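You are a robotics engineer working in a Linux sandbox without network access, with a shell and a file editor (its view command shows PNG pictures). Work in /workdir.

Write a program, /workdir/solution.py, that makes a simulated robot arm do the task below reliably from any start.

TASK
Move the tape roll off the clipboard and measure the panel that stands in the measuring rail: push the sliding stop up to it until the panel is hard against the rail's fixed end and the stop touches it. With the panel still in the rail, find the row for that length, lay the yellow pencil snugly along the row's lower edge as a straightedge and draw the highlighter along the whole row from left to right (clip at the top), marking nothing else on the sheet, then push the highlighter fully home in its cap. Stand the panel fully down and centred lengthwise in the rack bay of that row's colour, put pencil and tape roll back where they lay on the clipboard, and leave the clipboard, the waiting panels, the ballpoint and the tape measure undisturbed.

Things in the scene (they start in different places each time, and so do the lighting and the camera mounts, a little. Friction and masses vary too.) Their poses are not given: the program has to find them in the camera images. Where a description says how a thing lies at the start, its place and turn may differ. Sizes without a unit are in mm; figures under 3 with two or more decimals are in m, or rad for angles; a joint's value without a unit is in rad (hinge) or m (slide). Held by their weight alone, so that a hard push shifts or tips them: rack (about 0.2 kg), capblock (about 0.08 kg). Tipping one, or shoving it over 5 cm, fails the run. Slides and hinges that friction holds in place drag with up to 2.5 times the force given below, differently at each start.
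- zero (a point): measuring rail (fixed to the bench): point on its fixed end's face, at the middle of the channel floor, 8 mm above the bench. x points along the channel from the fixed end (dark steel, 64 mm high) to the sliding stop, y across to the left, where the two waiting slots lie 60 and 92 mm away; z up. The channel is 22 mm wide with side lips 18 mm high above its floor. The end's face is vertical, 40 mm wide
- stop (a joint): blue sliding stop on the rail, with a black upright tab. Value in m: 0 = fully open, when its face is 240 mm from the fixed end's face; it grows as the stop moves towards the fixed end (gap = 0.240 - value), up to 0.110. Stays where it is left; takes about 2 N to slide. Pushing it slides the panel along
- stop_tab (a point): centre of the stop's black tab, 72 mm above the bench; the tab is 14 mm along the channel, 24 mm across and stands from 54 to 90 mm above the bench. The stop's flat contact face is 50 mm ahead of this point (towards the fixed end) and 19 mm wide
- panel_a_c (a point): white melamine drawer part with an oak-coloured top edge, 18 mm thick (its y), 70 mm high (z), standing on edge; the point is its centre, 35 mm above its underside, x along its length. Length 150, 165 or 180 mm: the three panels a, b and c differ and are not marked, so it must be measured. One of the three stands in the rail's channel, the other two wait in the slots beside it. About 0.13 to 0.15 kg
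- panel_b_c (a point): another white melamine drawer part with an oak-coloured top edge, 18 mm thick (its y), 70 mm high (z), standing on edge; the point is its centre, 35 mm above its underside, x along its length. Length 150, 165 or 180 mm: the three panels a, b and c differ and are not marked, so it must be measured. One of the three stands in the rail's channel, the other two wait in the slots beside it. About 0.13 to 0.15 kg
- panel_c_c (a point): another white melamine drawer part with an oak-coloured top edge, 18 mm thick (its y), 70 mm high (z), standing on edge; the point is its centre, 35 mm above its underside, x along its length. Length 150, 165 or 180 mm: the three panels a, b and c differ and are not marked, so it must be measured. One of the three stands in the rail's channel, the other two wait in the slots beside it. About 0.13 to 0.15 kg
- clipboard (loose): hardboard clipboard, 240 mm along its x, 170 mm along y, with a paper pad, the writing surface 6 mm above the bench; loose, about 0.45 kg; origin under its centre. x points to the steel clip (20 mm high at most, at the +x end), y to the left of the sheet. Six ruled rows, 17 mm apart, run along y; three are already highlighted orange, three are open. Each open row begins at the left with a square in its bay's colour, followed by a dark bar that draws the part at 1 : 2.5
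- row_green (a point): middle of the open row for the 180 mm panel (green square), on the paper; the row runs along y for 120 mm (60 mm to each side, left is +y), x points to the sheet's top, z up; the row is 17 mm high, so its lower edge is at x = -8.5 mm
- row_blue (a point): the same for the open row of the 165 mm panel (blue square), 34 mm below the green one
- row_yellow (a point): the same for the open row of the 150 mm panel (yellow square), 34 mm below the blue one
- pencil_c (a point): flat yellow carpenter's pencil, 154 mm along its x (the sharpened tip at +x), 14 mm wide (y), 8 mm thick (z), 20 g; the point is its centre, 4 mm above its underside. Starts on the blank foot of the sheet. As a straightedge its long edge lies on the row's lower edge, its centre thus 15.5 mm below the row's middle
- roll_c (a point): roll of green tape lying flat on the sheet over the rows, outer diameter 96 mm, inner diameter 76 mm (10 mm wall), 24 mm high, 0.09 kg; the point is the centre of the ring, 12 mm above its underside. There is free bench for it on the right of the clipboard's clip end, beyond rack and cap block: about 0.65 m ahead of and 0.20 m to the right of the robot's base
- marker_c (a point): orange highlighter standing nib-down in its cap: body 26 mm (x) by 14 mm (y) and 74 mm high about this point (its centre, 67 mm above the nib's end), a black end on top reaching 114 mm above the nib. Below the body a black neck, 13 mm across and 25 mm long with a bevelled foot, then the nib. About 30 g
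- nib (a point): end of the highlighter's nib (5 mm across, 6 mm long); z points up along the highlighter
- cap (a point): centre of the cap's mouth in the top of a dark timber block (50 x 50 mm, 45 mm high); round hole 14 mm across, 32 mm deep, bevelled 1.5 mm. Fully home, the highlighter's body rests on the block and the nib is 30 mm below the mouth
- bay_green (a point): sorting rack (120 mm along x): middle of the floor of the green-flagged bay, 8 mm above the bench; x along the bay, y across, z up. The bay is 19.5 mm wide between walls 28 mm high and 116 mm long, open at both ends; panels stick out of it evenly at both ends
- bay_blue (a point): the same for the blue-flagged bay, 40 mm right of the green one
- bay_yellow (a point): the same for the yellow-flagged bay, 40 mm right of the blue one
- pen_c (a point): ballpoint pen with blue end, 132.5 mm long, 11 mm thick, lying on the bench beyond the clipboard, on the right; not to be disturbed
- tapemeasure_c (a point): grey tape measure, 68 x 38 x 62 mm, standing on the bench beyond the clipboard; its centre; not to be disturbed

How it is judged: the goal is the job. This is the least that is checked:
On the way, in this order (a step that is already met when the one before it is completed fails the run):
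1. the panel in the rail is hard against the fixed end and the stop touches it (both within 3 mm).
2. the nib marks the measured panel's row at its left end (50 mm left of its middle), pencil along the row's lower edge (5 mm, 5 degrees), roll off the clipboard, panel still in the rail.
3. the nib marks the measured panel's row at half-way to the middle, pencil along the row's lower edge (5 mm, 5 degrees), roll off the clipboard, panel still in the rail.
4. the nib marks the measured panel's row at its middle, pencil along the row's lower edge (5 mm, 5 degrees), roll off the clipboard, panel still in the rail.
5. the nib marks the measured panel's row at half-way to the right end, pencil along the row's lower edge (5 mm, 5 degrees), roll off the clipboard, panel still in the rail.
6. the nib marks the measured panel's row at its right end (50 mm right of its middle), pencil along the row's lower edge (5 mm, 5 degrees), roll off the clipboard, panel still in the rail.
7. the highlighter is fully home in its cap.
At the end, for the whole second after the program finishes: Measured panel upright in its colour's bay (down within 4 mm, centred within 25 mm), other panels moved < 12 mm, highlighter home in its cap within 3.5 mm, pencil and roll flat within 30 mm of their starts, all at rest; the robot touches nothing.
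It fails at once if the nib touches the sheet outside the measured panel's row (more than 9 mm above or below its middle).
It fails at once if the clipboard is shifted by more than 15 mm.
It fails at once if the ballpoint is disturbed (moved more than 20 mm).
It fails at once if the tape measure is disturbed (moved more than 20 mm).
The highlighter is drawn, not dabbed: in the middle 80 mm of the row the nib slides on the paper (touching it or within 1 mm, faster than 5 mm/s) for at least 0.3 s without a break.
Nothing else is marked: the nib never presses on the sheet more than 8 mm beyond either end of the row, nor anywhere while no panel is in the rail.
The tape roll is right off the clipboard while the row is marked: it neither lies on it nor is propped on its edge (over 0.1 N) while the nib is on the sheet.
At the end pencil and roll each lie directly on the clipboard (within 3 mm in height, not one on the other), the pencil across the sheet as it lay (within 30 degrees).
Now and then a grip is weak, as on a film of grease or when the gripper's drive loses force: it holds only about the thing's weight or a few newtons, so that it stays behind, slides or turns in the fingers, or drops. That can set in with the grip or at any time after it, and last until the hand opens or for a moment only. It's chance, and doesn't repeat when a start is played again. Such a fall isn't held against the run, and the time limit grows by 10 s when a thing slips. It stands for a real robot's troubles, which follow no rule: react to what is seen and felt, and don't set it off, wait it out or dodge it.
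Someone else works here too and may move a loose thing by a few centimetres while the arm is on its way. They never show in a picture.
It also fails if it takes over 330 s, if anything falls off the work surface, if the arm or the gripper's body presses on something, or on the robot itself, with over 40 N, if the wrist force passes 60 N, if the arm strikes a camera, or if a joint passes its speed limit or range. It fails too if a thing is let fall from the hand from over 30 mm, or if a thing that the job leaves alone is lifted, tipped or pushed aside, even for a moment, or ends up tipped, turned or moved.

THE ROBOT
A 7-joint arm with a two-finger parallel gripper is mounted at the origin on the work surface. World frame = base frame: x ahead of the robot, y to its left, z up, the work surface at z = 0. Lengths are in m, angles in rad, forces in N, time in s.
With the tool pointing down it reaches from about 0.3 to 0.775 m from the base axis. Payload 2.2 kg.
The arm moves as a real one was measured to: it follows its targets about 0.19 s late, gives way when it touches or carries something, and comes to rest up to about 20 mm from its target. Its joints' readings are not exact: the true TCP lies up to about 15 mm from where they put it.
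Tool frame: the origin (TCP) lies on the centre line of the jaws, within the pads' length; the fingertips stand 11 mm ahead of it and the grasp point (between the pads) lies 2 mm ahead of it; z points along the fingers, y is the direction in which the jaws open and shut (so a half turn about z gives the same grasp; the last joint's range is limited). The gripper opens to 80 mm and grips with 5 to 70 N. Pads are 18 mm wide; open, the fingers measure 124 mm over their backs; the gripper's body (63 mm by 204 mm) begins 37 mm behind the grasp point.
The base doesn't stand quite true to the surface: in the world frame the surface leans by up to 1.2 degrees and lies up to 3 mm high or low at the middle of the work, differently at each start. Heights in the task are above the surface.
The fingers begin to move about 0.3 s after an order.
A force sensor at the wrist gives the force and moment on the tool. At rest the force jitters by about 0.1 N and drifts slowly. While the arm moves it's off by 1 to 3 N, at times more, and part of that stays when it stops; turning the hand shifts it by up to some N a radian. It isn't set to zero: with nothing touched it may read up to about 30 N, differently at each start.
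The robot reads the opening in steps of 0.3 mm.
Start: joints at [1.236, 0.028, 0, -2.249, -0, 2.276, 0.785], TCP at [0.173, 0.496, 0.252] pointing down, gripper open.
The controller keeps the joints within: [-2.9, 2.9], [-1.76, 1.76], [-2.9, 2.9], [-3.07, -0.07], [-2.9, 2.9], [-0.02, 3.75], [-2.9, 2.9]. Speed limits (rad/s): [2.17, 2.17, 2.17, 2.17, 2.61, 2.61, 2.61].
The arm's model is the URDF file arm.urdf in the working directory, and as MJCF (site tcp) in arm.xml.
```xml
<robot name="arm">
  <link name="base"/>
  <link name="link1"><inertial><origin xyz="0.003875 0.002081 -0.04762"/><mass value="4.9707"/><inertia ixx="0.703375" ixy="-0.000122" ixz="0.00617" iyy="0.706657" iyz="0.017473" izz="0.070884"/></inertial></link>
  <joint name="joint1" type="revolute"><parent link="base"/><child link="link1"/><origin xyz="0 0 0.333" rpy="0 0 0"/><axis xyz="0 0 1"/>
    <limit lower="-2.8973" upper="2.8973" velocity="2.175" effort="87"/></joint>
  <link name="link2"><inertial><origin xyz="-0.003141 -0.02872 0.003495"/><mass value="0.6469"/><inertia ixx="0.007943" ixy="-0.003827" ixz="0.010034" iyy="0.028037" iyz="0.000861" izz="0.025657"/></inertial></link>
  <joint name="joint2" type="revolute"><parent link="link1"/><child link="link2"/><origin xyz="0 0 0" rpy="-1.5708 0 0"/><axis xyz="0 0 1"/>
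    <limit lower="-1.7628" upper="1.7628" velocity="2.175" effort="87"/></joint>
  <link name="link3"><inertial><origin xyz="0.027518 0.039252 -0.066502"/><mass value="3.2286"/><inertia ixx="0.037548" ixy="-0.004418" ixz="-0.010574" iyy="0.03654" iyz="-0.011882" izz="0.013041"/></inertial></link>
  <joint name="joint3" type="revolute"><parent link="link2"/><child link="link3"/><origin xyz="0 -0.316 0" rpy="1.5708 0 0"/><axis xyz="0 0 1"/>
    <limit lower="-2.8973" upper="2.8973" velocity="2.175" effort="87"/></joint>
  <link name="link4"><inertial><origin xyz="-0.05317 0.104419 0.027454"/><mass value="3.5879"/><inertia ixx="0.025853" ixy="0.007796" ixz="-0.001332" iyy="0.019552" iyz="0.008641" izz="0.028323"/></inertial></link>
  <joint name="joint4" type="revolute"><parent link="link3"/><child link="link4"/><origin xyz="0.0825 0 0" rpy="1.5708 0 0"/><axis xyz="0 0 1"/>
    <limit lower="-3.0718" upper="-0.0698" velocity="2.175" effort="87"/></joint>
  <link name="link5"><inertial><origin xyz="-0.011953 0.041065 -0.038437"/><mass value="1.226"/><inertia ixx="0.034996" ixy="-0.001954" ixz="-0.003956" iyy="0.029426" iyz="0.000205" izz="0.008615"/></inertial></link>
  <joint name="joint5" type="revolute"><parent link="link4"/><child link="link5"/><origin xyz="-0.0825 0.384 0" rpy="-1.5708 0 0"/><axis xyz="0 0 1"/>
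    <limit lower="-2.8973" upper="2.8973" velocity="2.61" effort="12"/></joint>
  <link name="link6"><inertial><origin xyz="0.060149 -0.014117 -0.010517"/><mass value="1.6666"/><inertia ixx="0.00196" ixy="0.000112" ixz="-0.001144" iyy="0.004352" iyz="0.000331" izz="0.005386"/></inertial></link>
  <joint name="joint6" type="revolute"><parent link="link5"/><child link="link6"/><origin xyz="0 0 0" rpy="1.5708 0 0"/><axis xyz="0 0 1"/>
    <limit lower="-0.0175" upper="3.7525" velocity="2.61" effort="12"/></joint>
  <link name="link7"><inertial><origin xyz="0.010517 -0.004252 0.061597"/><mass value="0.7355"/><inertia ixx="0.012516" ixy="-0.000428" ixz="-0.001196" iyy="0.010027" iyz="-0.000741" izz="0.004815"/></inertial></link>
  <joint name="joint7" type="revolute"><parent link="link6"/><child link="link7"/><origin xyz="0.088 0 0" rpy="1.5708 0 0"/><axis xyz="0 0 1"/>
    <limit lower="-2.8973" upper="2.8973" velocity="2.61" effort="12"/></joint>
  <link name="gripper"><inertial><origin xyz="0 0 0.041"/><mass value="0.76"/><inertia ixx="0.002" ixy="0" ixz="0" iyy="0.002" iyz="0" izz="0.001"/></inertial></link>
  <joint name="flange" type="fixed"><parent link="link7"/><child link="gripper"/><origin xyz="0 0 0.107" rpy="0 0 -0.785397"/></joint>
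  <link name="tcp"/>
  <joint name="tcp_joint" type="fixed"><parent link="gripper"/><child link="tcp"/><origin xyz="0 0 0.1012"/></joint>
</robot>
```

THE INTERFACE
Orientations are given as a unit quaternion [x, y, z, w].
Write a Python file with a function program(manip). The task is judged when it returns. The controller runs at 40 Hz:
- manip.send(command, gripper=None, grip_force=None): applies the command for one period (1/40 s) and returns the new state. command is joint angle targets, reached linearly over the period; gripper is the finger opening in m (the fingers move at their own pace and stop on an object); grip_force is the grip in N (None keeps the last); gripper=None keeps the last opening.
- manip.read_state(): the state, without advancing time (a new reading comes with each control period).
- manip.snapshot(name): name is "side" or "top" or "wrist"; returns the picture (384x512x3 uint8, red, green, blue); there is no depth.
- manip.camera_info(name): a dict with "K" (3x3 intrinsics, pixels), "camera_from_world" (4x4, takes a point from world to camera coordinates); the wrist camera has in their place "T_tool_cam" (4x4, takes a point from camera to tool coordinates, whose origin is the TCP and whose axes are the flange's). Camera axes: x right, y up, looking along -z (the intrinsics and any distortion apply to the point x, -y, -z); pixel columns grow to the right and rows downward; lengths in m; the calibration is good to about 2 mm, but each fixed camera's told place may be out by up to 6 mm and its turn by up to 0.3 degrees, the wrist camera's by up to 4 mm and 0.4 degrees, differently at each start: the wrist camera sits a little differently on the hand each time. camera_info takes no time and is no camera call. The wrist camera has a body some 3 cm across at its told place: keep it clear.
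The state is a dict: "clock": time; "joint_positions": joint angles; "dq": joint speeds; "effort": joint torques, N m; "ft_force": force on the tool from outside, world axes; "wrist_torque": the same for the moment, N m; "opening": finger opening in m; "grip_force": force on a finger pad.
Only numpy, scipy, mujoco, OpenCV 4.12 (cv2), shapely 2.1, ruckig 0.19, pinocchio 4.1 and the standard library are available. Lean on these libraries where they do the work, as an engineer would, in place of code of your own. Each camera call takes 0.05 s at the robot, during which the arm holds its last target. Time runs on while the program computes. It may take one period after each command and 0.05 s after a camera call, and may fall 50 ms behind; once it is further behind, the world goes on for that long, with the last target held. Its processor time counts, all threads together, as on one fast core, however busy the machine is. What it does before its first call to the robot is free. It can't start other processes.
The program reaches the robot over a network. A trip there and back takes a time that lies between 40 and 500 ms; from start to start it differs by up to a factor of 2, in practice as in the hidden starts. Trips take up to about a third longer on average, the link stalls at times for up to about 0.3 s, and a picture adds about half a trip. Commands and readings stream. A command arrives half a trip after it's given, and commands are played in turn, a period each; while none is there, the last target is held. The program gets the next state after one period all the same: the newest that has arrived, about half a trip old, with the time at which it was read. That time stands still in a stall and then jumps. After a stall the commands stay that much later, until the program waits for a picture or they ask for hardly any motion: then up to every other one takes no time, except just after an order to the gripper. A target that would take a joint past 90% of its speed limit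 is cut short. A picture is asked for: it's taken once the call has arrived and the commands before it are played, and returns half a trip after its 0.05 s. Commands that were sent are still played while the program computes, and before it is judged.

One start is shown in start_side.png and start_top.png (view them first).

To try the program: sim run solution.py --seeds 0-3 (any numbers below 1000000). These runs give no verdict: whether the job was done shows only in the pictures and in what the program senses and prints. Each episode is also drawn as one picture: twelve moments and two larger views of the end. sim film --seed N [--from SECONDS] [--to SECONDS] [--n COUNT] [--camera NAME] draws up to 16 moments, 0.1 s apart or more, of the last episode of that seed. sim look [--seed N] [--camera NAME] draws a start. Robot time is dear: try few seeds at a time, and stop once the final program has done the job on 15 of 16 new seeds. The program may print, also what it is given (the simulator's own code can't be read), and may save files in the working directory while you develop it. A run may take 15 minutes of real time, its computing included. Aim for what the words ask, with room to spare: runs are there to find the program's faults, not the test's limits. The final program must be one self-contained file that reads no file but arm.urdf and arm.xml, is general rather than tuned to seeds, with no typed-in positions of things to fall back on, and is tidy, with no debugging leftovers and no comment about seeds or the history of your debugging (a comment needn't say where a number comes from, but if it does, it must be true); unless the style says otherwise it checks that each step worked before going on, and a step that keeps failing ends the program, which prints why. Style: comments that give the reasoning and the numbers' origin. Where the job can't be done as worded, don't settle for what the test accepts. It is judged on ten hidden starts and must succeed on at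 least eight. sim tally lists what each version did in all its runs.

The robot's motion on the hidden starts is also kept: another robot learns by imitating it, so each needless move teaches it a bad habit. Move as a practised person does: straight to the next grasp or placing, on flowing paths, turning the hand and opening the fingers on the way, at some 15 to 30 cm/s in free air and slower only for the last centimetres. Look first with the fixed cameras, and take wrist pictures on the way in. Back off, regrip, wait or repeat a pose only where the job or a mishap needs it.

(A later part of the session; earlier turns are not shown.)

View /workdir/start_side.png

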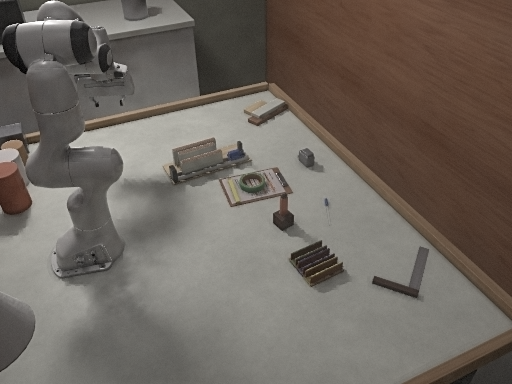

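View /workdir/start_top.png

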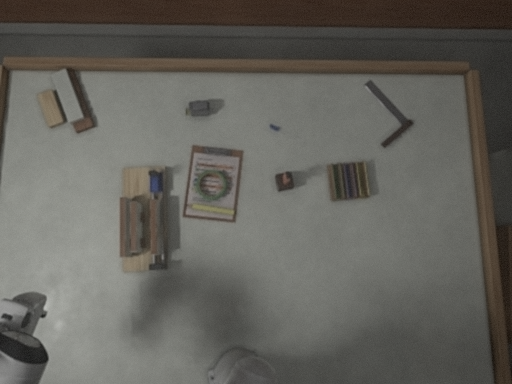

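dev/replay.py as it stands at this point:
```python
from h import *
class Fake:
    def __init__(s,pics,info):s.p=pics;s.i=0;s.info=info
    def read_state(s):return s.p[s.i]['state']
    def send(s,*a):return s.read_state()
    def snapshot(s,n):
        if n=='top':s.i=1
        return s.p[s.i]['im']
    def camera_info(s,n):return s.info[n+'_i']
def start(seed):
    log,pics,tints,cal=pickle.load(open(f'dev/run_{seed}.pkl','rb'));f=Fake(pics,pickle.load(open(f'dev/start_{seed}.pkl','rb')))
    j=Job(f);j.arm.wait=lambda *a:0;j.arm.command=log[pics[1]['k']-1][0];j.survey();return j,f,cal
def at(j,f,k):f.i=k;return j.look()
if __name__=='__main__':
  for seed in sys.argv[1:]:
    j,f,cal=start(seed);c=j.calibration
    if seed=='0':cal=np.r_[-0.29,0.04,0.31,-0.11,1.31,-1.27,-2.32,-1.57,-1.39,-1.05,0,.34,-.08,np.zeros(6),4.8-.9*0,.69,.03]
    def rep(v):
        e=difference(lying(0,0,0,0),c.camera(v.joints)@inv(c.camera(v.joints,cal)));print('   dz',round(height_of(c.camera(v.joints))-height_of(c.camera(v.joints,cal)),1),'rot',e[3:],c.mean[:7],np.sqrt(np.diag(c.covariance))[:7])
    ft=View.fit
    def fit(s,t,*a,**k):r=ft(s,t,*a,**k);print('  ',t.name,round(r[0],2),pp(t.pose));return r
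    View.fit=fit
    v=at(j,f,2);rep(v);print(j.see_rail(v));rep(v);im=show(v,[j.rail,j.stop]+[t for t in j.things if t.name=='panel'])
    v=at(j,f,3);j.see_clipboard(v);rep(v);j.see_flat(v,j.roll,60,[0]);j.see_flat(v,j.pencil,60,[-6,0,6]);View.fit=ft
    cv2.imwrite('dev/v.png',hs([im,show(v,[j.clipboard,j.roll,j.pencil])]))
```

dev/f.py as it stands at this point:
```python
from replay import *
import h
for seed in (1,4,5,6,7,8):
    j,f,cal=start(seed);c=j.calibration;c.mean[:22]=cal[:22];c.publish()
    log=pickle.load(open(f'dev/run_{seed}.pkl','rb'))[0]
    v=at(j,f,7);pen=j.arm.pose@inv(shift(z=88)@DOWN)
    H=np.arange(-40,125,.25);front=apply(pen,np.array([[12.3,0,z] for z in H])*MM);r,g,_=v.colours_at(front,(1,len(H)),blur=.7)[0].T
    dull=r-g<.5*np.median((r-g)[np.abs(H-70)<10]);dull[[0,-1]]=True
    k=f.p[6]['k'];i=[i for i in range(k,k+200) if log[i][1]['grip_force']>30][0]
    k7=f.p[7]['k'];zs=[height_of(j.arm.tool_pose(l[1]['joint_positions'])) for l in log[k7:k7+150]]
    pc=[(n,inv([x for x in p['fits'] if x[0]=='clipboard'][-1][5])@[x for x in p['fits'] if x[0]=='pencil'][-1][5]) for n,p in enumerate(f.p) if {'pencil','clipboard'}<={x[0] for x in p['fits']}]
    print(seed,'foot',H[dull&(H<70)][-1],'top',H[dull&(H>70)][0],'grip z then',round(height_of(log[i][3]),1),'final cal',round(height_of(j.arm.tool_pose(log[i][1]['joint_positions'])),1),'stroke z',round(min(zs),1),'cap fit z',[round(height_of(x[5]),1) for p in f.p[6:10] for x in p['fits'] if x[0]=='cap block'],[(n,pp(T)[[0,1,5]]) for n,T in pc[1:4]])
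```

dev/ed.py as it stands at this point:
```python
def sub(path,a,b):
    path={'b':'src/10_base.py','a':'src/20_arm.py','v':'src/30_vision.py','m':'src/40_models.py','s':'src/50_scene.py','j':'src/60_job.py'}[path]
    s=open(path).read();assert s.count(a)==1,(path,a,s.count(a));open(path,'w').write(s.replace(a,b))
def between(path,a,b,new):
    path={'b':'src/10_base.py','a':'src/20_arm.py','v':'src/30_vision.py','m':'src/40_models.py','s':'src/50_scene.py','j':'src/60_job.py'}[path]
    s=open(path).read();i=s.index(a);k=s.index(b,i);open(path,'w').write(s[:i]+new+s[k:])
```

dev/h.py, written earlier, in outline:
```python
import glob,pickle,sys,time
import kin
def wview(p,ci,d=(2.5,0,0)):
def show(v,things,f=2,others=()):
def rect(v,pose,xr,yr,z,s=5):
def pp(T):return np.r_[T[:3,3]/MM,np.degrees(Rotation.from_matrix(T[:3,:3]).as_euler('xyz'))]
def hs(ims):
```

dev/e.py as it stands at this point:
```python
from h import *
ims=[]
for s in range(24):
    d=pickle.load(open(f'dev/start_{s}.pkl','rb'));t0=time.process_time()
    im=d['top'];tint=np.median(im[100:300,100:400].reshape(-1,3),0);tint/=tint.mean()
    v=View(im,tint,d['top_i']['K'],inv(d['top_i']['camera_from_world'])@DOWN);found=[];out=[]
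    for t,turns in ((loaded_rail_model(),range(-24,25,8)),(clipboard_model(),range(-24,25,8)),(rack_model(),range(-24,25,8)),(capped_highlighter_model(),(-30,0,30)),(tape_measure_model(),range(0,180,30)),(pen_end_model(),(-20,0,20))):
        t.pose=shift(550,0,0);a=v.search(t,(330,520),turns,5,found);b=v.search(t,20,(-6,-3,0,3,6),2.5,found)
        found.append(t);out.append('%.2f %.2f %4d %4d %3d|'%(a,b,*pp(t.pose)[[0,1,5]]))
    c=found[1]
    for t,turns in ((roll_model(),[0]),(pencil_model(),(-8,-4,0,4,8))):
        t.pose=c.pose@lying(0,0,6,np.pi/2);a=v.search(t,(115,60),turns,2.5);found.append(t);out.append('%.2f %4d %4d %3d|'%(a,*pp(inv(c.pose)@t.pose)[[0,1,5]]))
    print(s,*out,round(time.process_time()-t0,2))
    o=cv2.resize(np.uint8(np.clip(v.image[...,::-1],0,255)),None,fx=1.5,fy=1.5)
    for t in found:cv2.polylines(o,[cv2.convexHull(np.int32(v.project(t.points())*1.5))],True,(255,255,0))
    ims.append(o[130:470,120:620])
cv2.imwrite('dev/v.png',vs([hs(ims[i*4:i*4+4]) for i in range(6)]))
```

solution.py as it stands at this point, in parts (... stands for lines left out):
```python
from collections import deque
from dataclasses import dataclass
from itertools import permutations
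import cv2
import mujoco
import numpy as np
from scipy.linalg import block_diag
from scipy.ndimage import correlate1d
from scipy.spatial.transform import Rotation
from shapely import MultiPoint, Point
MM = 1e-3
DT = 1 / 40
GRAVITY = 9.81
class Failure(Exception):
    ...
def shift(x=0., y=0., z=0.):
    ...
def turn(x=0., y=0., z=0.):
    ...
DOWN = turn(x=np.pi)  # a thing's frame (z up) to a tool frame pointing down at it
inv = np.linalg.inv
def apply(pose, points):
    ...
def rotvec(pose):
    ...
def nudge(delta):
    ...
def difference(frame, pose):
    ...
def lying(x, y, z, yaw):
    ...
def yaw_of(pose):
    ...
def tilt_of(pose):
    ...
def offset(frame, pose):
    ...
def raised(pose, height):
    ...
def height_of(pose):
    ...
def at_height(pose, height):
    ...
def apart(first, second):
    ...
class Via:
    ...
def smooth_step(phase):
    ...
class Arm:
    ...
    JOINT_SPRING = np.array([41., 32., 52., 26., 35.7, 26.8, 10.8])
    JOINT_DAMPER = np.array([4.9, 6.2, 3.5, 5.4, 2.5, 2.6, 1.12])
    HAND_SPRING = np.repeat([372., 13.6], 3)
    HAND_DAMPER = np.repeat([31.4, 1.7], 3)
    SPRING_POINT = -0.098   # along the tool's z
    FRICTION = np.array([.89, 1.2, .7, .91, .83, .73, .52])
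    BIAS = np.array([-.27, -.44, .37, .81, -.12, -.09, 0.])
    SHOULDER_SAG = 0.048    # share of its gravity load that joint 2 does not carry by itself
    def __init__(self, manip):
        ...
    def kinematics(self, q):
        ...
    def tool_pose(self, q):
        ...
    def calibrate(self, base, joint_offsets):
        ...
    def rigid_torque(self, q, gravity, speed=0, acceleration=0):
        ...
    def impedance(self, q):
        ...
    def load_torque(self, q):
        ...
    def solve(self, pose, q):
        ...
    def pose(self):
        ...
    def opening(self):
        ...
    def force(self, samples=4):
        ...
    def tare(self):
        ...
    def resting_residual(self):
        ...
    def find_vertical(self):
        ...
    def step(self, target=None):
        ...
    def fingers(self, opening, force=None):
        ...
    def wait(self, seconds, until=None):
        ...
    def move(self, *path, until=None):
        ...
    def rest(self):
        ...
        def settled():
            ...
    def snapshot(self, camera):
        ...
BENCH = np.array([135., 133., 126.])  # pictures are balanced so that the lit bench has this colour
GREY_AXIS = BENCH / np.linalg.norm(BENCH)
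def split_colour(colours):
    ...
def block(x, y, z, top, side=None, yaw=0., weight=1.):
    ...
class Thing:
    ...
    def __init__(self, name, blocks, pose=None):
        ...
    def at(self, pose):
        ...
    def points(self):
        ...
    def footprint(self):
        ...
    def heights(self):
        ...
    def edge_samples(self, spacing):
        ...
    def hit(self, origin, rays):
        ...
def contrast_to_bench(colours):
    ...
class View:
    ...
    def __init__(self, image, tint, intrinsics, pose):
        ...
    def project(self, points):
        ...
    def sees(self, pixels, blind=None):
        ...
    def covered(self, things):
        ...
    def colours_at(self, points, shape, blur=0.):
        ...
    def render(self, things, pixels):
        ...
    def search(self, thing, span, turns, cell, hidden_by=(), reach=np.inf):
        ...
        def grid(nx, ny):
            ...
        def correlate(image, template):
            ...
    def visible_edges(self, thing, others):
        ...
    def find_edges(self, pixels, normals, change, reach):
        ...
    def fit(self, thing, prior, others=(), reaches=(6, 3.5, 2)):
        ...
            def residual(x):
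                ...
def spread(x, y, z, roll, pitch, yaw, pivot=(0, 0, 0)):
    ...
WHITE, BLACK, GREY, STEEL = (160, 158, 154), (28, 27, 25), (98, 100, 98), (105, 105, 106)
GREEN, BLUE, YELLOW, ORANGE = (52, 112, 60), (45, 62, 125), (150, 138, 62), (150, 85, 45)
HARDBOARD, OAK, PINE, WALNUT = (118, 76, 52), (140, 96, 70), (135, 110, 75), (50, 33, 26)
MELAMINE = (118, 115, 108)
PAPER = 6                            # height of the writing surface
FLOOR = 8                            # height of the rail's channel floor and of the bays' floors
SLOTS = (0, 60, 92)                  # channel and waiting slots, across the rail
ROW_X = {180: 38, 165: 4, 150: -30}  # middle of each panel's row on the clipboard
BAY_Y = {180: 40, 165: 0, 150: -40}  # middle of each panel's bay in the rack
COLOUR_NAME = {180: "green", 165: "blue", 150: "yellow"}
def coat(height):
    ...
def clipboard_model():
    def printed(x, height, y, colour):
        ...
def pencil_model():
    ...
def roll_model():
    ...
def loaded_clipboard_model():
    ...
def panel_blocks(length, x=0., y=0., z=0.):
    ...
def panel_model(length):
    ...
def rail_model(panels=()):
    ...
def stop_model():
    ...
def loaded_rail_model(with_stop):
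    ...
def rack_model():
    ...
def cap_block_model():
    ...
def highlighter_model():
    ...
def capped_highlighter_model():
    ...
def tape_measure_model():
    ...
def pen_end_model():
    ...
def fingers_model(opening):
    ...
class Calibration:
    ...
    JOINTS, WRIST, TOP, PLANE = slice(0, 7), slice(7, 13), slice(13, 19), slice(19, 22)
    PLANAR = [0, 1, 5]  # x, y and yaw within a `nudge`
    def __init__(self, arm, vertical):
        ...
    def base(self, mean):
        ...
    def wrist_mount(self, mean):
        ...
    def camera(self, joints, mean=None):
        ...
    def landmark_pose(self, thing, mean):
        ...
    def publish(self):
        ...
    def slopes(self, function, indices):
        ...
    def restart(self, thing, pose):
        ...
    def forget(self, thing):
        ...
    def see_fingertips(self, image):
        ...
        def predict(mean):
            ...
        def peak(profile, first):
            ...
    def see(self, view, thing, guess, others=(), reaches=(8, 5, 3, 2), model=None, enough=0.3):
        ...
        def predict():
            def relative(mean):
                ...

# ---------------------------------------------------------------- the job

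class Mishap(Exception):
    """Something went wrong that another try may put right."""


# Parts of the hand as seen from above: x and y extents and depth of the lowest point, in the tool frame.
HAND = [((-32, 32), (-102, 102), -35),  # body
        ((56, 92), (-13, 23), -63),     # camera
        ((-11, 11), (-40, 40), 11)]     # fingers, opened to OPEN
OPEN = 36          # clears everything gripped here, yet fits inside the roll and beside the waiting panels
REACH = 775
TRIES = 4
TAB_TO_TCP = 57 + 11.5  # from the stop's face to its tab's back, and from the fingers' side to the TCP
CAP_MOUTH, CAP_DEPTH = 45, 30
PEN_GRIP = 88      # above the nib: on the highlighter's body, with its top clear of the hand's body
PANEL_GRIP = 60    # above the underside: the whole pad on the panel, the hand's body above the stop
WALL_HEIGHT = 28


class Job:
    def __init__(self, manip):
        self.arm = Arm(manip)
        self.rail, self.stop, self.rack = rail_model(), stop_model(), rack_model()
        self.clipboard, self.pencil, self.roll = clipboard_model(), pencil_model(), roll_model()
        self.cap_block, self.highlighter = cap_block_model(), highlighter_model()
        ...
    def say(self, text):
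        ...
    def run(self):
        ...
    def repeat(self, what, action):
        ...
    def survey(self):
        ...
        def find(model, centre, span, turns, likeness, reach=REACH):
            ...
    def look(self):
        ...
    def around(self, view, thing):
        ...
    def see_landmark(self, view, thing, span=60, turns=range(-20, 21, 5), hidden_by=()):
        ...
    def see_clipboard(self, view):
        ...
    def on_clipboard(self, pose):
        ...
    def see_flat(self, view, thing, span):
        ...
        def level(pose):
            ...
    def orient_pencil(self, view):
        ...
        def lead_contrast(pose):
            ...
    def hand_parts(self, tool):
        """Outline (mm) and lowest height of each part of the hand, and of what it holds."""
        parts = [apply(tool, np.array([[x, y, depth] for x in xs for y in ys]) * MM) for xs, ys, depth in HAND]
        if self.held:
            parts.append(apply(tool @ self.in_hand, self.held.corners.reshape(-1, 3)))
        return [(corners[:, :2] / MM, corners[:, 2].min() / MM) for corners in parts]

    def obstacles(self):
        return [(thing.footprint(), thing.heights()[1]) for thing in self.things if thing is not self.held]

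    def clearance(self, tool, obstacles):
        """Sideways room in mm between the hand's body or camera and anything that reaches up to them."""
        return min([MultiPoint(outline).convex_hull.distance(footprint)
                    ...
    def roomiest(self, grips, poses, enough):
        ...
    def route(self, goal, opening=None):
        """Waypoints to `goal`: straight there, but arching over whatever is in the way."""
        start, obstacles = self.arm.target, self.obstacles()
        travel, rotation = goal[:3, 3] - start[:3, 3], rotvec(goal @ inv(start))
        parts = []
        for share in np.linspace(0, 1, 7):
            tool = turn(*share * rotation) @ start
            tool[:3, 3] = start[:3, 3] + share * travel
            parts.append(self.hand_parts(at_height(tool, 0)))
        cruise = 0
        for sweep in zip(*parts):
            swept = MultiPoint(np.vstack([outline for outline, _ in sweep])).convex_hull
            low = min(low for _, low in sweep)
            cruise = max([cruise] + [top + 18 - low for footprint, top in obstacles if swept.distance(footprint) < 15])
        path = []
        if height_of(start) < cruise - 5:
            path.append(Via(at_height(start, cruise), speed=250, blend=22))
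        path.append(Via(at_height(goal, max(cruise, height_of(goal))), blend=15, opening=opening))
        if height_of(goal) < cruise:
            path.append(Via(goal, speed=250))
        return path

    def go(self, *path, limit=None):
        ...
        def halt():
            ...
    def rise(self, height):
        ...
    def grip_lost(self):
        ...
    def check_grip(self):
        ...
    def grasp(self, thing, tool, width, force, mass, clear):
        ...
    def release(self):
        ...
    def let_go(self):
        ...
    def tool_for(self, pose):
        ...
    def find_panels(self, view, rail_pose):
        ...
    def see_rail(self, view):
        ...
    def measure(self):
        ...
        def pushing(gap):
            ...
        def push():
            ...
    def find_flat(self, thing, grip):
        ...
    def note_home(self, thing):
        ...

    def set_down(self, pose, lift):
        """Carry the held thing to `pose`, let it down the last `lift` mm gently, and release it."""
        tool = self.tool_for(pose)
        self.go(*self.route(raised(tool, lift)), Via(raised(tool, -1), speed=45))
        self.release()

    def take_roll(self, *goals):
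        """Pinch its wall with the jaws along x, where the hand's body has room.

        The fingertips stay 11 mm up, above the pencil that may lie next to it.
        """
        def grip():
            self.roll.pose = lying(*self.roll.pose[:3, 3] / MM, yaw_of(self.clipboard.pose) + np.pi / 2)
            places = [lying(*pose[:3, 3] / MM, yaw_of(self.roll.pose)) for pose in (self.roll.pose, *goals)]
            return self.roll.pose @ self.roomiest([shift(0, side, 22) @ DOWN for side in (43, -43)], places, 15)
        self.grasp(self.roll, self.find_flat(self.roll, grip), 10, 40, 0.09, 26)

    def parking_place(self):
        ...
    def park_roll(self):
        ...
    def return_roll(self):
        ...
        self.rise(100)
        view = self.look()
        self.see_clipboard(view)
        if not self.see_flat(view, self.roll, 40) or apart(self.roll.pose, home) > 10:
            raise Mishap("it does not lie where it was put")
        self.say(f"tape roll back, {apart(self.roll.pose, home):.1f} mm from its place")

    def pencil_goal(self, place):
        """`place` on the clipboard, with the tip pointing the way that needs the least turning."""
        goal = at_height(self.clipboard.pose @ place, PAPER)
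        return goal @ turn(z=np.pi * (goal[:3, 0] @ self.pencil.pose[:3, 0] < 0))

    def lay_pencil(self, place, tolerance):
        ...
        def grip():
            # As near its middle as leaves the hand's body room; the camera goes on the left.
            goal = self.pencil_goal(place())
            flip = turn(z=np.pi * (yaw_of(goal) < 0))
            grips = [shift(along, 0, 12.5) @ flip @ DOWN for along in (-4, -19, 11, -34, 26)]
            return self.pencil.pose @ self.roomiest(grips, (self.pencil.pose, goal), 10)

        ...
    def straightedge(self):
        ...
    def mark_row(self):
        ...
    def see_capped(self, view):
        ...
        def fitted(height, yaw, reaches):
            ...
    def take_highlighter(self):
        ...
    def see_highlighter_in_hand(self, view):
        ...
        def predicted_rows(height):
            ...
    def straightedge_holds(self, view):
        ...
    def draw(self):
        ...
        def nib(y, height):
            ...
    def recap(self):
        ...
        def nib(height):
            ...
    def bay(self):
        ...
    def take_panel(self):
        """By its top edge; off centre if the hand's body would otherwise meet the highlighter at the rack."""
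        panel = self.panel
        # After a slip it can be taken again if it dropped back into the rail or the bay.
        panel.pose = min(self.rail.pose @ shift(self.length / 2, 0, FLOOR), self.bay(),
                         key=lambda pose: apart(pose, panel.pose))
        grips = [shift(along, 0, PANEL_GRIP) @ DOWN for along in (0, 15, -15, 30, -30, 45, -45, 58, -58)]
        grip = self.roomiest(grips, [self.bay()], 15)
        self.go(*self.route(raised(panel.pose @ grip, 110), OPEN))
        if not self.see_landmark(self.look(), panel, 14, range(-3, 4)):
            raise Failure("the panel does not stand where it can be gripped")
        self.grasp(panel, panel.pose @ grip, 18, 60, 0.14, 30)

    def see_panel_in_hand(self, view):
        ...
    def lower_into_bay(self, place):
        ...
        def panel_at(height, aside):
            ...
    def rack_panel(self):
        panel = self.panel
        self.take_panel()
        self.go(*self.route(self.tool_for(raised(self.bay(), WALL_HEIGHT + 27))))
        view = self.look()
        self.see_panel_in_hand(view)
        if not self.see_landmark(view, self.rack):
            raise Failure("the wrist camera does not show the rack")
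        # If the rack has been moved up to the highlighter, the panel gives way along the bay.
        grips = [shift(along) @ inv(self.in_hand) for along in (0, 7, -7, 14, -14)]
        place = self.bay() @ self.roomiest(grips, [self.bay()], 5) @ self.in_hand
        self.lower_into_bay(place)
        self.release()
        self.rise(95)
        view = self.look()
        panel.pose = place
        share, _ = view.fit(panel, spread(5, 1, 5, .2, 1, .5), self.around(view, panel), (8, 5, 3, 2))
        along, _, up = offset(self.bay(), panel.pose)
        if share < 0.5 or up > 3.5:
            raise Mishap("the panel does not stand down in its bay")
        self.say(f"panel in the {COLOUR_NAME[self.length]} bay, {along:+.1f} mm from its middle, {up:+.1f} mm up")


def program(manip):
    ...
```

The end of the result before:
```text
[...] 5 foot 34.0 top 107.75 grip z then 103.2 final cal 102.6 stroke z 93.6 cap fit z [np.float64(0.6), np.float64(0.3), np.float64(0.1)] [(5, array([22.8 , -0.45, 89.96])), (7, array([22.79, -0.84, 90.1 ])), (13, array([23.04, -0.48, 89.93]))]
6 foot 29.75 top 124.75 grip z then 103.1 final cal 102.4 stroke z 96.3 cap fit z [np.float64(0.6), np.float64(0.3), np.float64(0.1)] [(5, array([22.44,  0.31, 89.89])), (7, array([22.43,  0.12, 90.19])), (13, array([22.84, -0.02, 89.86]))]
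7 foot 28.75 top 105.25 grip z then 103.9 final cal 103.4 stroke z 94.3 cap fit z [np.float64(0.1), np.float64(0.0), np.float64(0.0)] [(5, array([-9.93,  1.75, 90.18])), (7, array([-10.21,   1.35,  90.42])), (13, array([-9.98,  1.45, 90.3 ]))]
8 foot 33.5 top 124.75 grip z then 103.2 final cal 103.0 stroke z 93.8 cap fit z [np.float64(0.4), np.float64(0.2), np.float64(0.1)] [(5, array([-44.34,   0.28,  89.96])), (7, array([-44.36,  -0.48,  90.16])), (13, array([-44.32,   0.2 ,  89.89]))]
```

```bash
cd /workdir && cat > dev/f.py <<'E'
from replay import *
for seed in (5,6,7):
    log,pics,tints,cal=pickle.load(open(f'dev/run_{seed}.pkl','rb'))
    print(seed,min(height_of(l[3]) for l in log[pics[8]['k']:pics[9]['k']]))
    if seed==6:
        for l in log[pics[6]['k']+30:pics[6]['k']+130:3]:print(round(l[1]['clock'],2),pp(l[2]@DOWN),pp(l[3]@DOWN),l[1]['ft_force']-l[4],round(l[1]['opening']*1e3,1),round(l[1]['grip_force'],1))
        for l in log[pics[8]['k']:pics[9]['k']:5]:print(round(l[1]['clock'],2),pp(l[2]@DOWN),pp(l[3]@DOWN),l[1]['ft_force']-l[4],round(l[1]['opening']*1e3,1),round(l[1]['grip_force'],1))
E
python3 dev/f.py
```

```text
5 102.7828294699915
6 104.01005661386212
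29.07 [ 453.44 -205.92  113.37   -0.      0.      7.54] [ 453.55 -205.87  138.83   -0.03    0.03    7.6 ] [ 0.33  1.5  -0.12] 35.9 0.0
29.17 [ 453.44 -205.92  107.76   -0.      0.      7.54] [ 453.59 -205.8   130.21   -0.03    0.02    7.6 ] [ 1.    0.93 -0.54] 35.9 0.0
29.24 [ 453.44 -205.92  104.38   -0.      0.      7.54] [ 453.64 -205.74  122.22   -0.03   -0.01    7.61] [-0.09  0.28 -0.58] 35.9 0.0
29.32 [ 453.44 -205.92  103.11   -0.      0.      7.54] [ 453.69 -205.72  114.54   -0.04   -0.03    7.59] [ 0.21  1.67 -0.93] 35.9 0.0
29.36 [ 453.44 -205.92  103.     -0.      0.      7.54] [ 453.71 -205.74  110.84   -0.04   -0.04    7.58] [ 0.7   1.7  -1.14] 35.9 0.0
29.46 [ 453.44 -205.92  103.     -0.      0.      7.54] [ 453.63 -205.72  104.5    -0.03   -0.05    7.57] [ 0.63  0.94 -0.2 ] 35.9 0.0
29.53 [ 453.44 -205.92  103.     -0.      0.      7.54] [ 453.6  -205.75  102.54   -0.03   -0.05    7.56] [ 0.3   0.76 -0.34] 35.9 0.0
29.59 [ 453.44 -205.92  103.     -0.      0.      7.54] [ 453.83 -205.86  102.48   -0.04   -0.06    7.56] [ 0.36  0.71 -0.45] 35.9 0.0
29.69 [ 453.44 -205.92  103.     -0.      0.      7.54] [ 454.47 -206.16  102.94   -0.08   -0.13    7.56] [ 0.18  0.41 -0.44] 35.9 0.0
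29.77 [ 453.44 -205.92  103.     -0.      0.      7.54] [ 454.68 -206.26  103.11   -0.09   -0.15    7.56] [ 0.06  0.73 -0.15] 35.9 0.0
29.84 [ 453.44 -205.92  103.     -0.      0.      7.54] [ 454.71 -206.28  103.13   -0.1    -0.15    7.56] [0.34 0.74 0.01] 35.9 0.0
29.91 [ 453.44 -205.92  103.     -0.      0.      7.54] [ 454.72 -206.27  103.14   -0.1    -0.15    7.56] [0.18 1.01 0.1 ] 33.3 0.0
29.99 [ 453.44 -205.92  103.     -0.      0.      7.54] [ 454.74 -206.29  103.15   -0.1    -0.15    7.56] [ 0.32  0.73 -0.1 ] 26.0 0.0
30.05 [ 453.44 -205.92  103.     -0.      0.      7.54] [ 454.74 -206.28  103.14   -0.1    -0.15    7.56] [ 0.49  0.77 -0.16] 20.3 0.0
30.14 [ 453.44 -205.92  103.     -0.      0.      7.54] [ 454.71 -206.27  103.12   -0.1    -0.15    7.56] [0.48 0.75 0.18] 13.8 45.0
30.22 [ 453.44 -205.92  103.96   -0.      0.      7.54] [ 454.72 -206.27  103.13   -0.1    -0.15    7.56] [0.26 0.67 0.1 ] 13.8 45.0
30.29 [ 453.44 -205.92  109.05   -0.      0.      7.54] [ 454.72 -206.29  103.13   -0.1    -0.15    7.56] [ 0.14  1.03 -0.08] 13.8 45.0
30.37 [ 453.44 -205.92  118.7    -0.      0.      7.54] [ 454.72 -206.27  103.13   -0.1    -0.15    7.56] [ 0.46  0.6  -0.03] 13.8 45.0
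30.44 [ 453.44 -205.92  130.66   -0.      0.      7.54] [ 455.14 -206.45  103.53   -0.13   -0.2     7.56] [-0.47  0.68 -1.43] 13.8 45.0
30.52 [ 453.5  -205.72  141.62   -0.      0.      7.53] [ 455.56 -206.68  106.88   -0.17   -0.26    7.56] [-0.21  0.32 -1.65] 13.8 45.0
30.58 [ 453.86 -204.63  148.7    -0.      0.      7.53] [ 455.05 -206.52  114.26   -0.09   -0.11    7.55] [-0.83  0.73 -1.53] 13.8 45.0
30.64 [ 454.72 -202.03  151.05   -0.      0.      7.51] [ 454.66 -206.42  123.49   -0.05   -0.04    7.54] [ 0.08  0.41 -1.51] 13.8 45.0
30.74 [ 456.22 -197.45  151.12   -0.      0.      7.47] [ 453.84 -205.98  140.37   -0.01    0.04    7.53] [ 0.54  0.49 -0.57] 13.8 45.0
30.81 [ 458.49 -190.56  151.12   -0.      0.      7.42] [ 453.85 -205.17  148.87    0.02    0.05    7.57] [0.24 0.4  0.44] 13.8 45.0
30.84 [ 461.58 -181.15  151.12   -0.      0.      7.35] [ 454.06 -204.4   151.58    0.03    0.03    7.61] [0.9  0.33 0.31] 13.8 45.0
30.95 [ 465.53 -169.15  151.12   -0.      0.      7.26] [ 456.02 -199.68  154.01    0.02   -0.01    7.55] [-0.02 -0.93 -0.63] 13.8 45.0
31.03 [ 470.32 -154.57  151.12   -0.      0.      7.15] [ 458.11 -192.76  153.41    0.06    0.08    7.48] [ 0.65  0.01 -0.47] 13.8 45.0
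31.1 [ 475.92 -137.54  151.12   -0.      0.      7.03] [ 459.76 -186.18  152.65    0.11    0.18    7.51] [ 0.62  0.59 -0.61] 13.8 45.0
31.18 [ 482.27 -118.24  151.12   -0.      0.      6.88] [ 461.69 -179.61  151.99    0.11    0.19    7.52] [ 0.54 -0.69 -1.11] 13.8 45.0
31.27 [489.27 -96.95 151.12  -0.     0.     6.72] [ 465.06 -169.81  151.44    0.05    0.08    7.36] [-0.42  0.03 -1.19] 13.8 45.0
31.34 [496.81 -74.   151.12  -0.     0.     6.55] [ 469.01 -158.    151.18    0.03    0.05    7.2 ] [-1.35  0.31 -1.44] 13.8 45.0
31.41 [504.78 -49.75 151.12  -0.     0.     6.37] [ 473.47 -144.23  151.19    0.02    0.03    7.07] [-0.14 -0.24 -0.13] 13.8 45.0
31.46 [513.05 -24.63 151.12  -0.     0.     6.19] [ 477.01 -132.01  151.18    0.02    0.03    6.98] [-0.56 -0.69 -0.38] 13.8 45.0
31.52 [521.45   0.95 151.12  -0.     0.     6.  ] [ 482.54 -113.8   151.42   -0.     -0.02    6.85] [-2.04 -2.11 -1.06] 13.8 45.0
39.97 [ 454.51 -205.47  157.86   -0.      0.01    4.57] [ 454.5  -205.78  158.1    -0.04    0.02    4.65] [0.26 0.68 0.28] 13.8 45.0
40.08 [ 454.53 -205.51  152.81   -0.      0.      4.57] [ 454.5  -205.78  158.1    -0.04    0.02    4.65] [0.31 0.7  0.02] 13.8 45.0
40.23 [ 454.58 -205.6   142.25   -0.      0.      4.57] [ 454.41 -205.73  158.01   -0.04    0.02    4.65] [0.25 0.35 0.69] 13.8 45.0
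40.34 [ 454.6  -205.63  137.99   -0.      0.      4.57] [ 453.51 -205.29  154.03   -0.03    0.04    4.66] [-0.54  0.64  1.  ] 13.8 45.0
40.48 [ 454.6  -205.63  136.98   -0.      0.      4.57] [ 453.94 -205.38  142.77   -0.05   -0.03    4.66] [-0.06  0.22 -0.86] 13.8 45.0
40.59 [ 454.6  -205.63  134.58   -0.      0.      4.57] [ 454.33 -205.48  137.21   -0.04   -0.05    4.64] [ 0.21  0.65 -0.43] 13.8 45.0
40.73 [ 454.6  -205.63  130.74   -0.      0.      4.57] [ 454.13 -205.37  136.24   -0.01    0.02    4.61] [0.01 0.18 0.4 ] 13.8 45.0
40.85 [ 454.6  -205.63  125.78   -0.      0.      4.57] [ 454.2  -205.41  134.43   -0.      0.02    4.59] [0.42 1.14 0.33] 13.8 45.0
40.97 [ 454.6  -205.63  120.23   -0.      0.      4.57] [ 454.39 -205.45  131.2    -0.      0.01    4.58] [0.57 0.11 0.2 ] 13.8 45.0
41.09 [ 454.6  -205.63  114.76   -0.      0.      4.57] [ 454.44 -205.41  127.18    0.02    0.04    4.58] [ 0.22  0.37 -0.52] 13.8 45.0
41.23 [ 454.6  -205.63  110.01   -0.      0.      4.57] [ 454.44 -205.57  122.52    0.01    0.05    4.58] [0.07 0.12 0.46] 13.8 45.0
41.33 [ 454.6  -205.63  106.48   -0.      0.      4.57] [ 454.45 -205.66  118.1     0.01    0.04    4.58] [0.11 1.03 0.04] 13.8 45.0
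41.48 [ 454.6  -205.63  104.41   -0.      0.      4.57] [ 454.42 -205.62  112.16    0.01    0.05    4.58] [-0.03  0.73 -0.84] 13.8 45.0
41.59 [ 454.6  -205.63  103.67   -0.      0.      4.57] [ 454.42 -205.59  108.12    0.01    0.05    4.58] [-0.02  0.56  0.06] 13.8 45.0
41.7 [ 454.6  -205.63  103.62   -0.      0.      4.57] [ 454.47 -205.58  105.56    0.      0.02    4.58] [-0.07  1.23  8.77] 13.8 45.0
41.85 [ 454.6  -205.63  103.62   -0.      0.      4.57] [ 454.85 -205.77  105.7    -0.04   -0.04    4.58] [0.01 0.81 1.35] 13.8 45.0
41.98 [ 454.6  -205.63  103.62   -0.      0.      4.57] [ 454.84 -205.77  105.65   -0.04   -0.03    4.58] [-0.22  1.08  2.5 ] 13.8 45.0
42.09 [ 454.6  -205.63  103.62   -0.      0.      4.57] [ 454.82 -205.77  105.58   -0.03   -0.03    4.58] [-0.39  1.03  4.65] 13.8 45.0
42.23 [ 454.6  -205.63  103.62   -0.      0.      4.57] [ 454.79 -205.76  105.47   -0.03   -0.02    4.57] [-0.28  1.11  7.49] 13.8 45.0
42.34 [ 454.6  -205.63  103.62   -0.      0.      4.57] [ 454.8  -205.76  105.48   -0.03   -0.02    4.57] [0.02 1.02 8.24] 13.8 45.0
42.45 [ 454.6  -205.63  103.62   -0.      0.      4.57] [ 454.8  -205.76  105.47   -0.03   -0.02    4.57] [-0.21  1.    7.82] 13.8 45.0
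42.6 [ 454.6  -205.63  103.62   -0.      0.      4.57] [ 454.92 -205.8   105.55   -0.03   -0.03    4.57] [-1.05  1.33  5.62] 13.8 45.0
42.73 [ 454.6  -205.63  103.62   -0.      0.      4.57] [ 455.02 -205.86  105.64   -0.04   -0.04    4.57] [-0.71  1.15  3.41] 13.8 45.0
42.82 [ 454.6  -205.63  103.62   -0.      0.      4.57] [ 455.19 -205.93  105.65   -0.05   -0.07    4.57] [0.49 0.56 0.13] 16.6 0.0
42.95 [ 454.6  -205.63  106.84   -0.      0.      4.57] [ 455.22 -205.95  104.87   -0.04   -0.05    4.57] [0.29 0.46 0.3 ] 28.6 0.0
43.1 [ 454.6  -205.63  122.32   -0.      0.      4.57] [ 455.21 -205.95  104.03   -0.02   -0.01    4.57] [0.17 0.32 0.86] 35.6 0.0
43.22 [ 454.6  -205.63  147.16   -0.      0.      4.57] [ 456.24 -206.42  105.81   -0.11   -0.18    4.57] [ 0.21  0.57 -0.55] 35.9 0.0
43.35 [ 454.6  -205.63  170.38   -0.      0.      4.57] [ 455.59 -206.29  121.15   -0.05   -0.01    4.55] [ 0.49  0.43 -1.9 ] 35.9 0.0
43.47 [ 454.6  -205.63  182.27   -0.      0.      4.57] [ 454.79 -206.05  145.92   -0.02    0.07    4.52] [ 1.13  0.   -0.46] 35.9 0.0
43.59 [ 454.6  -205.63  183.62   -0.      0.      4.57] [ 454.81 -205.73  171.98   -0.01    0.06    4.51] [0.59 0.67 1.39] 35.9 0.0
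43.59 [ 454.6  -205.63  183.62   -0.      0.      4.57] [ 454.81 -205.73  171.98   -0.01    0.06    4.51] [0.59 0.67 1.39] 35.9 0.0
7 103.4689117987965
```

```bash
cd /workdir && cat > dev/p.py <<'E'
from ed import *
between('j','# Parts of the hand as seen','OPEN = 36','''# Parts of the hand in the tool frame: x and y extents, and how far down they need free air.
HAND = [((-32, 32), (-102, 102), -29),  # body
        ((56, 92), (-13, 23), -57),     # camera
        ((-11, 11), (-40, 40), 11)]     # fingers, opened to OPEN
''')
between('j','    def obstacles','    def route','''    def obstacles(self, but=None):
        """Outline and height of all that stands on the bench; of the clipboard, only the clip stands up."""
        clip = Thing("clip", [block((93, 118), (-45, 45), (0, 20), STEEL)], self.clipboard.pose)
        return [(thing.footprint(), PAPER if thing is self.clipboard else thing.heights()[1])
                for thing in (*self.things, clip) if thing not in (self.held, but)]

    def clearance(self, tool, obstacles):
        """Sideways room in mm between the hand and anything that reaches up to it."""
        return min([MultiPoint(outline).convex_hull.distance(footprint)
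                    for outline, low in self.hand_parts(tool)[:len(HAND)]
                    for footprint, top in obstacles if top > low], default=np.inf)

    def roomiest(self, thing, grips, poses, enough):
        """The first of `grips` that leaves `enough` room with `thing` at all `poses`, or else the roomiest."""
        obstacles, best = self.obstacles(but=thing), (-1, None)
        for grip in grips:
            room = min(self.clearance(pose @ grip, obstacles) for pose in poses)
            if room >= enough:
                return grip
            best = max(best, (room, grip), key=lambda option: option[0])
        return best[1]

''')
between('j','    def take_roll','    def pencil_goal','''    def take_roll(self):
        """Pinch its wall, by preference on the near side; the fingertips stay 11 mm up, above the pencil."""
        def grip():
            self.roll.pose = self.roll_at(self.roll.pose)
            grips = [swivel @ shift(0, side, 22) @ DOWN for side in (43, -43) for swivel in ROLL_SWIVELS]
            return self.roll.pose @ self.roomiest(self.roll, grips, [self.roll.pose], 18)

        self.grasp(self.roll, self.find_flat(self.roll, grip), 10, 40, 0.09, 26)
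        self.in_hand = self.in_hand @ turn(z=yaw_of(self.arm.target) - yaw_of(self.roll.pose))  # it is round

    def roll_at(self, place):
        """The roll lying at `place`, its y pointing towards the sheet's foot."""
        return lying(*place[:2, 3] / MM, PAPER * self.on_clipboard(place), yaw_of(self.clipboard.pose) + np.pi / 2)

    def parking_place(self):
        """Bare bench as near as may be to where the task says there is some, and that stays within the hand's reach."""
        racked = self.panel.at(self.bay())
        obstacles = [*self.obstacles(), (racked.footprint(), racked.heights()[1])]
        places = [(x, y) for x in range(340, 730, 10) for y in range(-500, 200, 10) if 400 < np.hypot(x, y) < 730]
        for x, y in sorted(places, key=lambda place: np.hypot(place[0] - 650, place[1] + 200)):
            # 48 mm is the roll's radius; the rest is room for errors and for things that get moved.
            if all(Point(x, y).distance(footprint) > 48 + 40 for footprint, _ in obstacles):
                pose = self.roll_at(shift(x, y))
                if self.clearance(self.tool_for(pose), obstacles) > 35:
                    return pose
        raise Failure("there is no free place for the tape roll")

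    def park_roll(self):
        self.take_roll()
        self.set_down(self.parking_place(), 20)

    def return_roll(self):
        self.take_roll()
        home = self.roll_at(self.clipboard.pose @ self.homes[self.roll])
        grip = self.roomiest(self.roll, [swivel @ inv(self.in_hand) for swivel in ROLL_SWIVELS], [home], 12)
        self.set_down(home @ grip @ self.in_hand, 20)
        self.rise(100)
        view = self.look()
        self.see_clipboard(view)
        if not self.see_flat(view, self.roll, 40) or apart(self.roll.pose, home) > 10:
            raise Mishap("it does not lie where it was put")
        self.say(f"tape roll back, {apart(self.roll.pose, home):.1f} mm from its place")

''')
sub('j','WALL_HEIGHT = 28\n','WALL_HEIGHT = 28\nROLL_SWIVELS = [turn(z=angle) for angle in np.radians([0, -30, 30, -60, -90, 60, -120])]  # within joint 7\'s range\n')
sub('j','self.roomiest(grips, (self.pencil.pose, goal), 10)','self.roomiest(self.pencil, grips, (self.pencil.pose, goal), 10)')
sub('j','self.roomiest(grips, [self.bay()], 15)','self.roomiest(panel, grips, [self.bay()], 15)')
sub('j','self.roomiest(grips, [self.bay()], 5)','self.roomiest(panel, grips, [self.bay()], 5)')
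sub('j','top + 18 - low','top + 15 - low')
E
python3 dev/p.py; cat > dev/f.py <<'E'
from h import *
from replay import Fake
ims=[]
for s in range(24):
    d=pickle.load(open(f'dev/start_{s}.pkl','rb'))
    f=Fake([dict(im=d['wrist'],state=d['s']),dict(im=d['top'],state=d['s'])],d);j=Job(f);j.arm.wait=lambda *a:0;j.arm.find_vertical=lambda:np.array([0,0,1.]);j.survey()
    j.things+=[panel_model(180).at(j.rail.pose@shift(100,y,8)) for y in (60,92)]+[stop_model().at(j.rail.pose@shift(165))];out=[]
    for L in (180,165,150):
        j.length=L;j.panel=panel_model(L).at(j.rail.pose@shift(L/2,0,8));j.things.append(j.panel);j.held=None;home=j.roll.pose=j.roll_at(j.clipboard.pose@j.homes[j.roll])
        grips = [sw @ shift(0, side, 22) @ DOWN for side in (43, -43) for sw in ROLL_SWIVELS]
        g=j.roomiest(j.roll,grips,[j.roll.pose],18);gi=[i for i,x in enumerate(grips) if x is g][0];j.held=j.roll;j.in_hand=inv(grips[0]);t=time.process_time();P=j.parking_place();t=time.process_time()-t
        j.held=None;j.roll.pose=P;gr=[shift(a,0,60)@DOWN for a in (0, 15, -15, 30, -30, 45, -45, 58, -58)];g=j.roomiest(j.panel,gr,[j.bay()],15)
        out.append(f'{gi} {P[0,3]*1e3:.0f},{P[1,3]*1e3:.0f} ({t:.2f}) pan {g[0,3]*1e3:.0f} {j.clearance(j.bay()@g,j.obstacles(j.panel)):.0f}|');j.things.pop()
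    print(s,pp(j.homes[j.roll])[:2].round(),pp(j.homes[j.pencil])[[0,1,5]].round(),*out)
E
python3 dev/f.py
```

```text
0 [ 5. -4.] [-90.  -9.  93.] 0 630,-360 (0.07) pan 58 28| 0 610,-400 (0.08) pan 45 23| 0 650,-270 (0.01) pan 0 48|
1 [12.  7.] [-88.  -7.  93.] 0 630,-360 (0.11) pan 0 143| 0 660,-230 (0.02) pan 0 168| 0 660,-230 (0.02) pan 0 197|
2 [-7. 15.] [-90.   9.  93.] 0 650,-280 (0.03) pan 0 93| 0 650,-280 (0.03) pan 0 131| 0 650,-280 (0.04) pan 0 170|
3 [10.  2.] [-90.   6.  93.] 0 650,-180 (0.01) pan 0 95| 0 650,-190 (0.01) pan 0 95| 0 650,-190 (0.01) pan 0 95|
4 [ 0. -0.] [-86.  11.  87.] 0 530,-140 (0.03) pan 0 87| 0 530,-140 (0.03) pan 0 113| 0 530,-140 (0.03) pan 0 139|
5 [ 4. 12.] [-89.  -6.  87.] 0 640,-240 (0.03) pan 0 118| 0 640,-240 (0.03) pan 0 153| 0 640,-240 (0.03) pan 0 190|
6 [8. 2.] [-86.  -7.  87.] 0 650,-180 (0.01) pan 0 73| 0 650,-180 (0.01) pan 0 74| 0 650,-180 (0.01) pan 0 89|
7 [-12.   1.] [-90.  -4.  87.] 0 450,-150 (0.03) pan 0 67| 0 450,-150 (0.03) pan 0 90| 0 450,-150 (0.04) pan 0 103|
8 [-12. -11.] [-85.  -9.  87.] 0 650,-300 (0.01) pan 30 27| 0 650,-300 (0.01) pan 0 30| 0 650,-300 (0.01) pan 0 70|
9 [11. 14.] [-89.  11.  93.] 0 680,-190 (0.01) pan 0 20| 0 680,-200 (0.02) pan 0 60| 0 680,-200 (0.02) pan 0 100|
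10 [ 2. -8.] [-89.  11.  93.] 0 390,-210 (0.08) pan 0 44| 0 630,-250 (0.02) pan 0 73| 0 630,-250 (0.02) pan 0 109|
11 [-5.  3.] [-86.  -7.  87.] 0 370,-230 (0.07) pan 30 16| 0 370,-230 (0.07) pan 0 28| 0 370,-230 (0.08) pan 0 67|
12 [-12.  18.] [-88.  10.  93.] 0 450,-140 (0.03) pan 0 24| 0 450,-140 (0.03) pan 0 47| 0 450,-140 (0.03) pan 0 83|
13 [ 7. 18.] [-90.   6.  93.] 0 650,-200 (0.01) pan 0 41| 0 650,-200 (0.01) pan 0 58| 0 650,-200 (0.01) pan 0 87|
14 [  5. -20.] [-88.  10.  90.] 0 650,-230 (0.02) pan 0 155| 0 650,-230 (0.02) pan 0 192| 0 650,-230 (0.02) pan 0 230|
15 [ 6. 12.] [-90.   6.  93.] 0 630,-170 (0.01) pan 0 74| 0 630,-170 (0.01) pan 0 107| 0 630,-170 (0.01) pan 0 142|
16 [-8. -4.] [-84.  -8.  87.] 0 630,-160 (0.02) pan 0 73| 0 630,-160 (0.02) pan 0 102| 0 630,-160 (0.02) pan 0 137|
17 [14.  9.] [-89.   6.  87.] 0 400,-130 (0.06) pan -15 25| 0 400,-130 (0.07) pan 0 51| 0 650,-290 (0.04) pan 0 91|
18 [ 10. -16.] [-89.   8.  87.] 0 510,-180 (0.02) pan 0 88| 0 510,-180 (0.02) pan 0 128| 0 510,-180 (0.02) pan 0 168|
19 [5. 2.] [-90.  -6.  87.] 0 620,-170 (0.02) pan 0 31| 0 620,-170 (0.01) pan 0 44| 0 620,-170 (0.02) pan 0 75|
20 [5. 4.] [-87.   6.  87.] 0 650,-200 (0.01) pan 0 117| 0 650,-200 (0.01) pan 0 157| 0 650,-200 (0.01) pan 0 197|
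21 [-8. -2.] [-87.   4.  87.] 0 650,-230 (0.01) pan 0 101| 0 650,-230 (0.01) pan 0 104| 0 650,-230 (0.01) pan 0 119|
22 [ 4. -5.] [-89.  -6.  87.] 0 660,-190 (0.01) pan -30 27| 0 660,-190 (0.01) pan 0 24| 0 660,-190 (0.01) pan 0 64|
23 [  8. -17.] [-93.   8.  93.] 0 440,-130 (0.05) pan 0 69| 0 440,-130 (0.05) pan 0 75| 0 440,-130 (0.05) pan 0 97|
```

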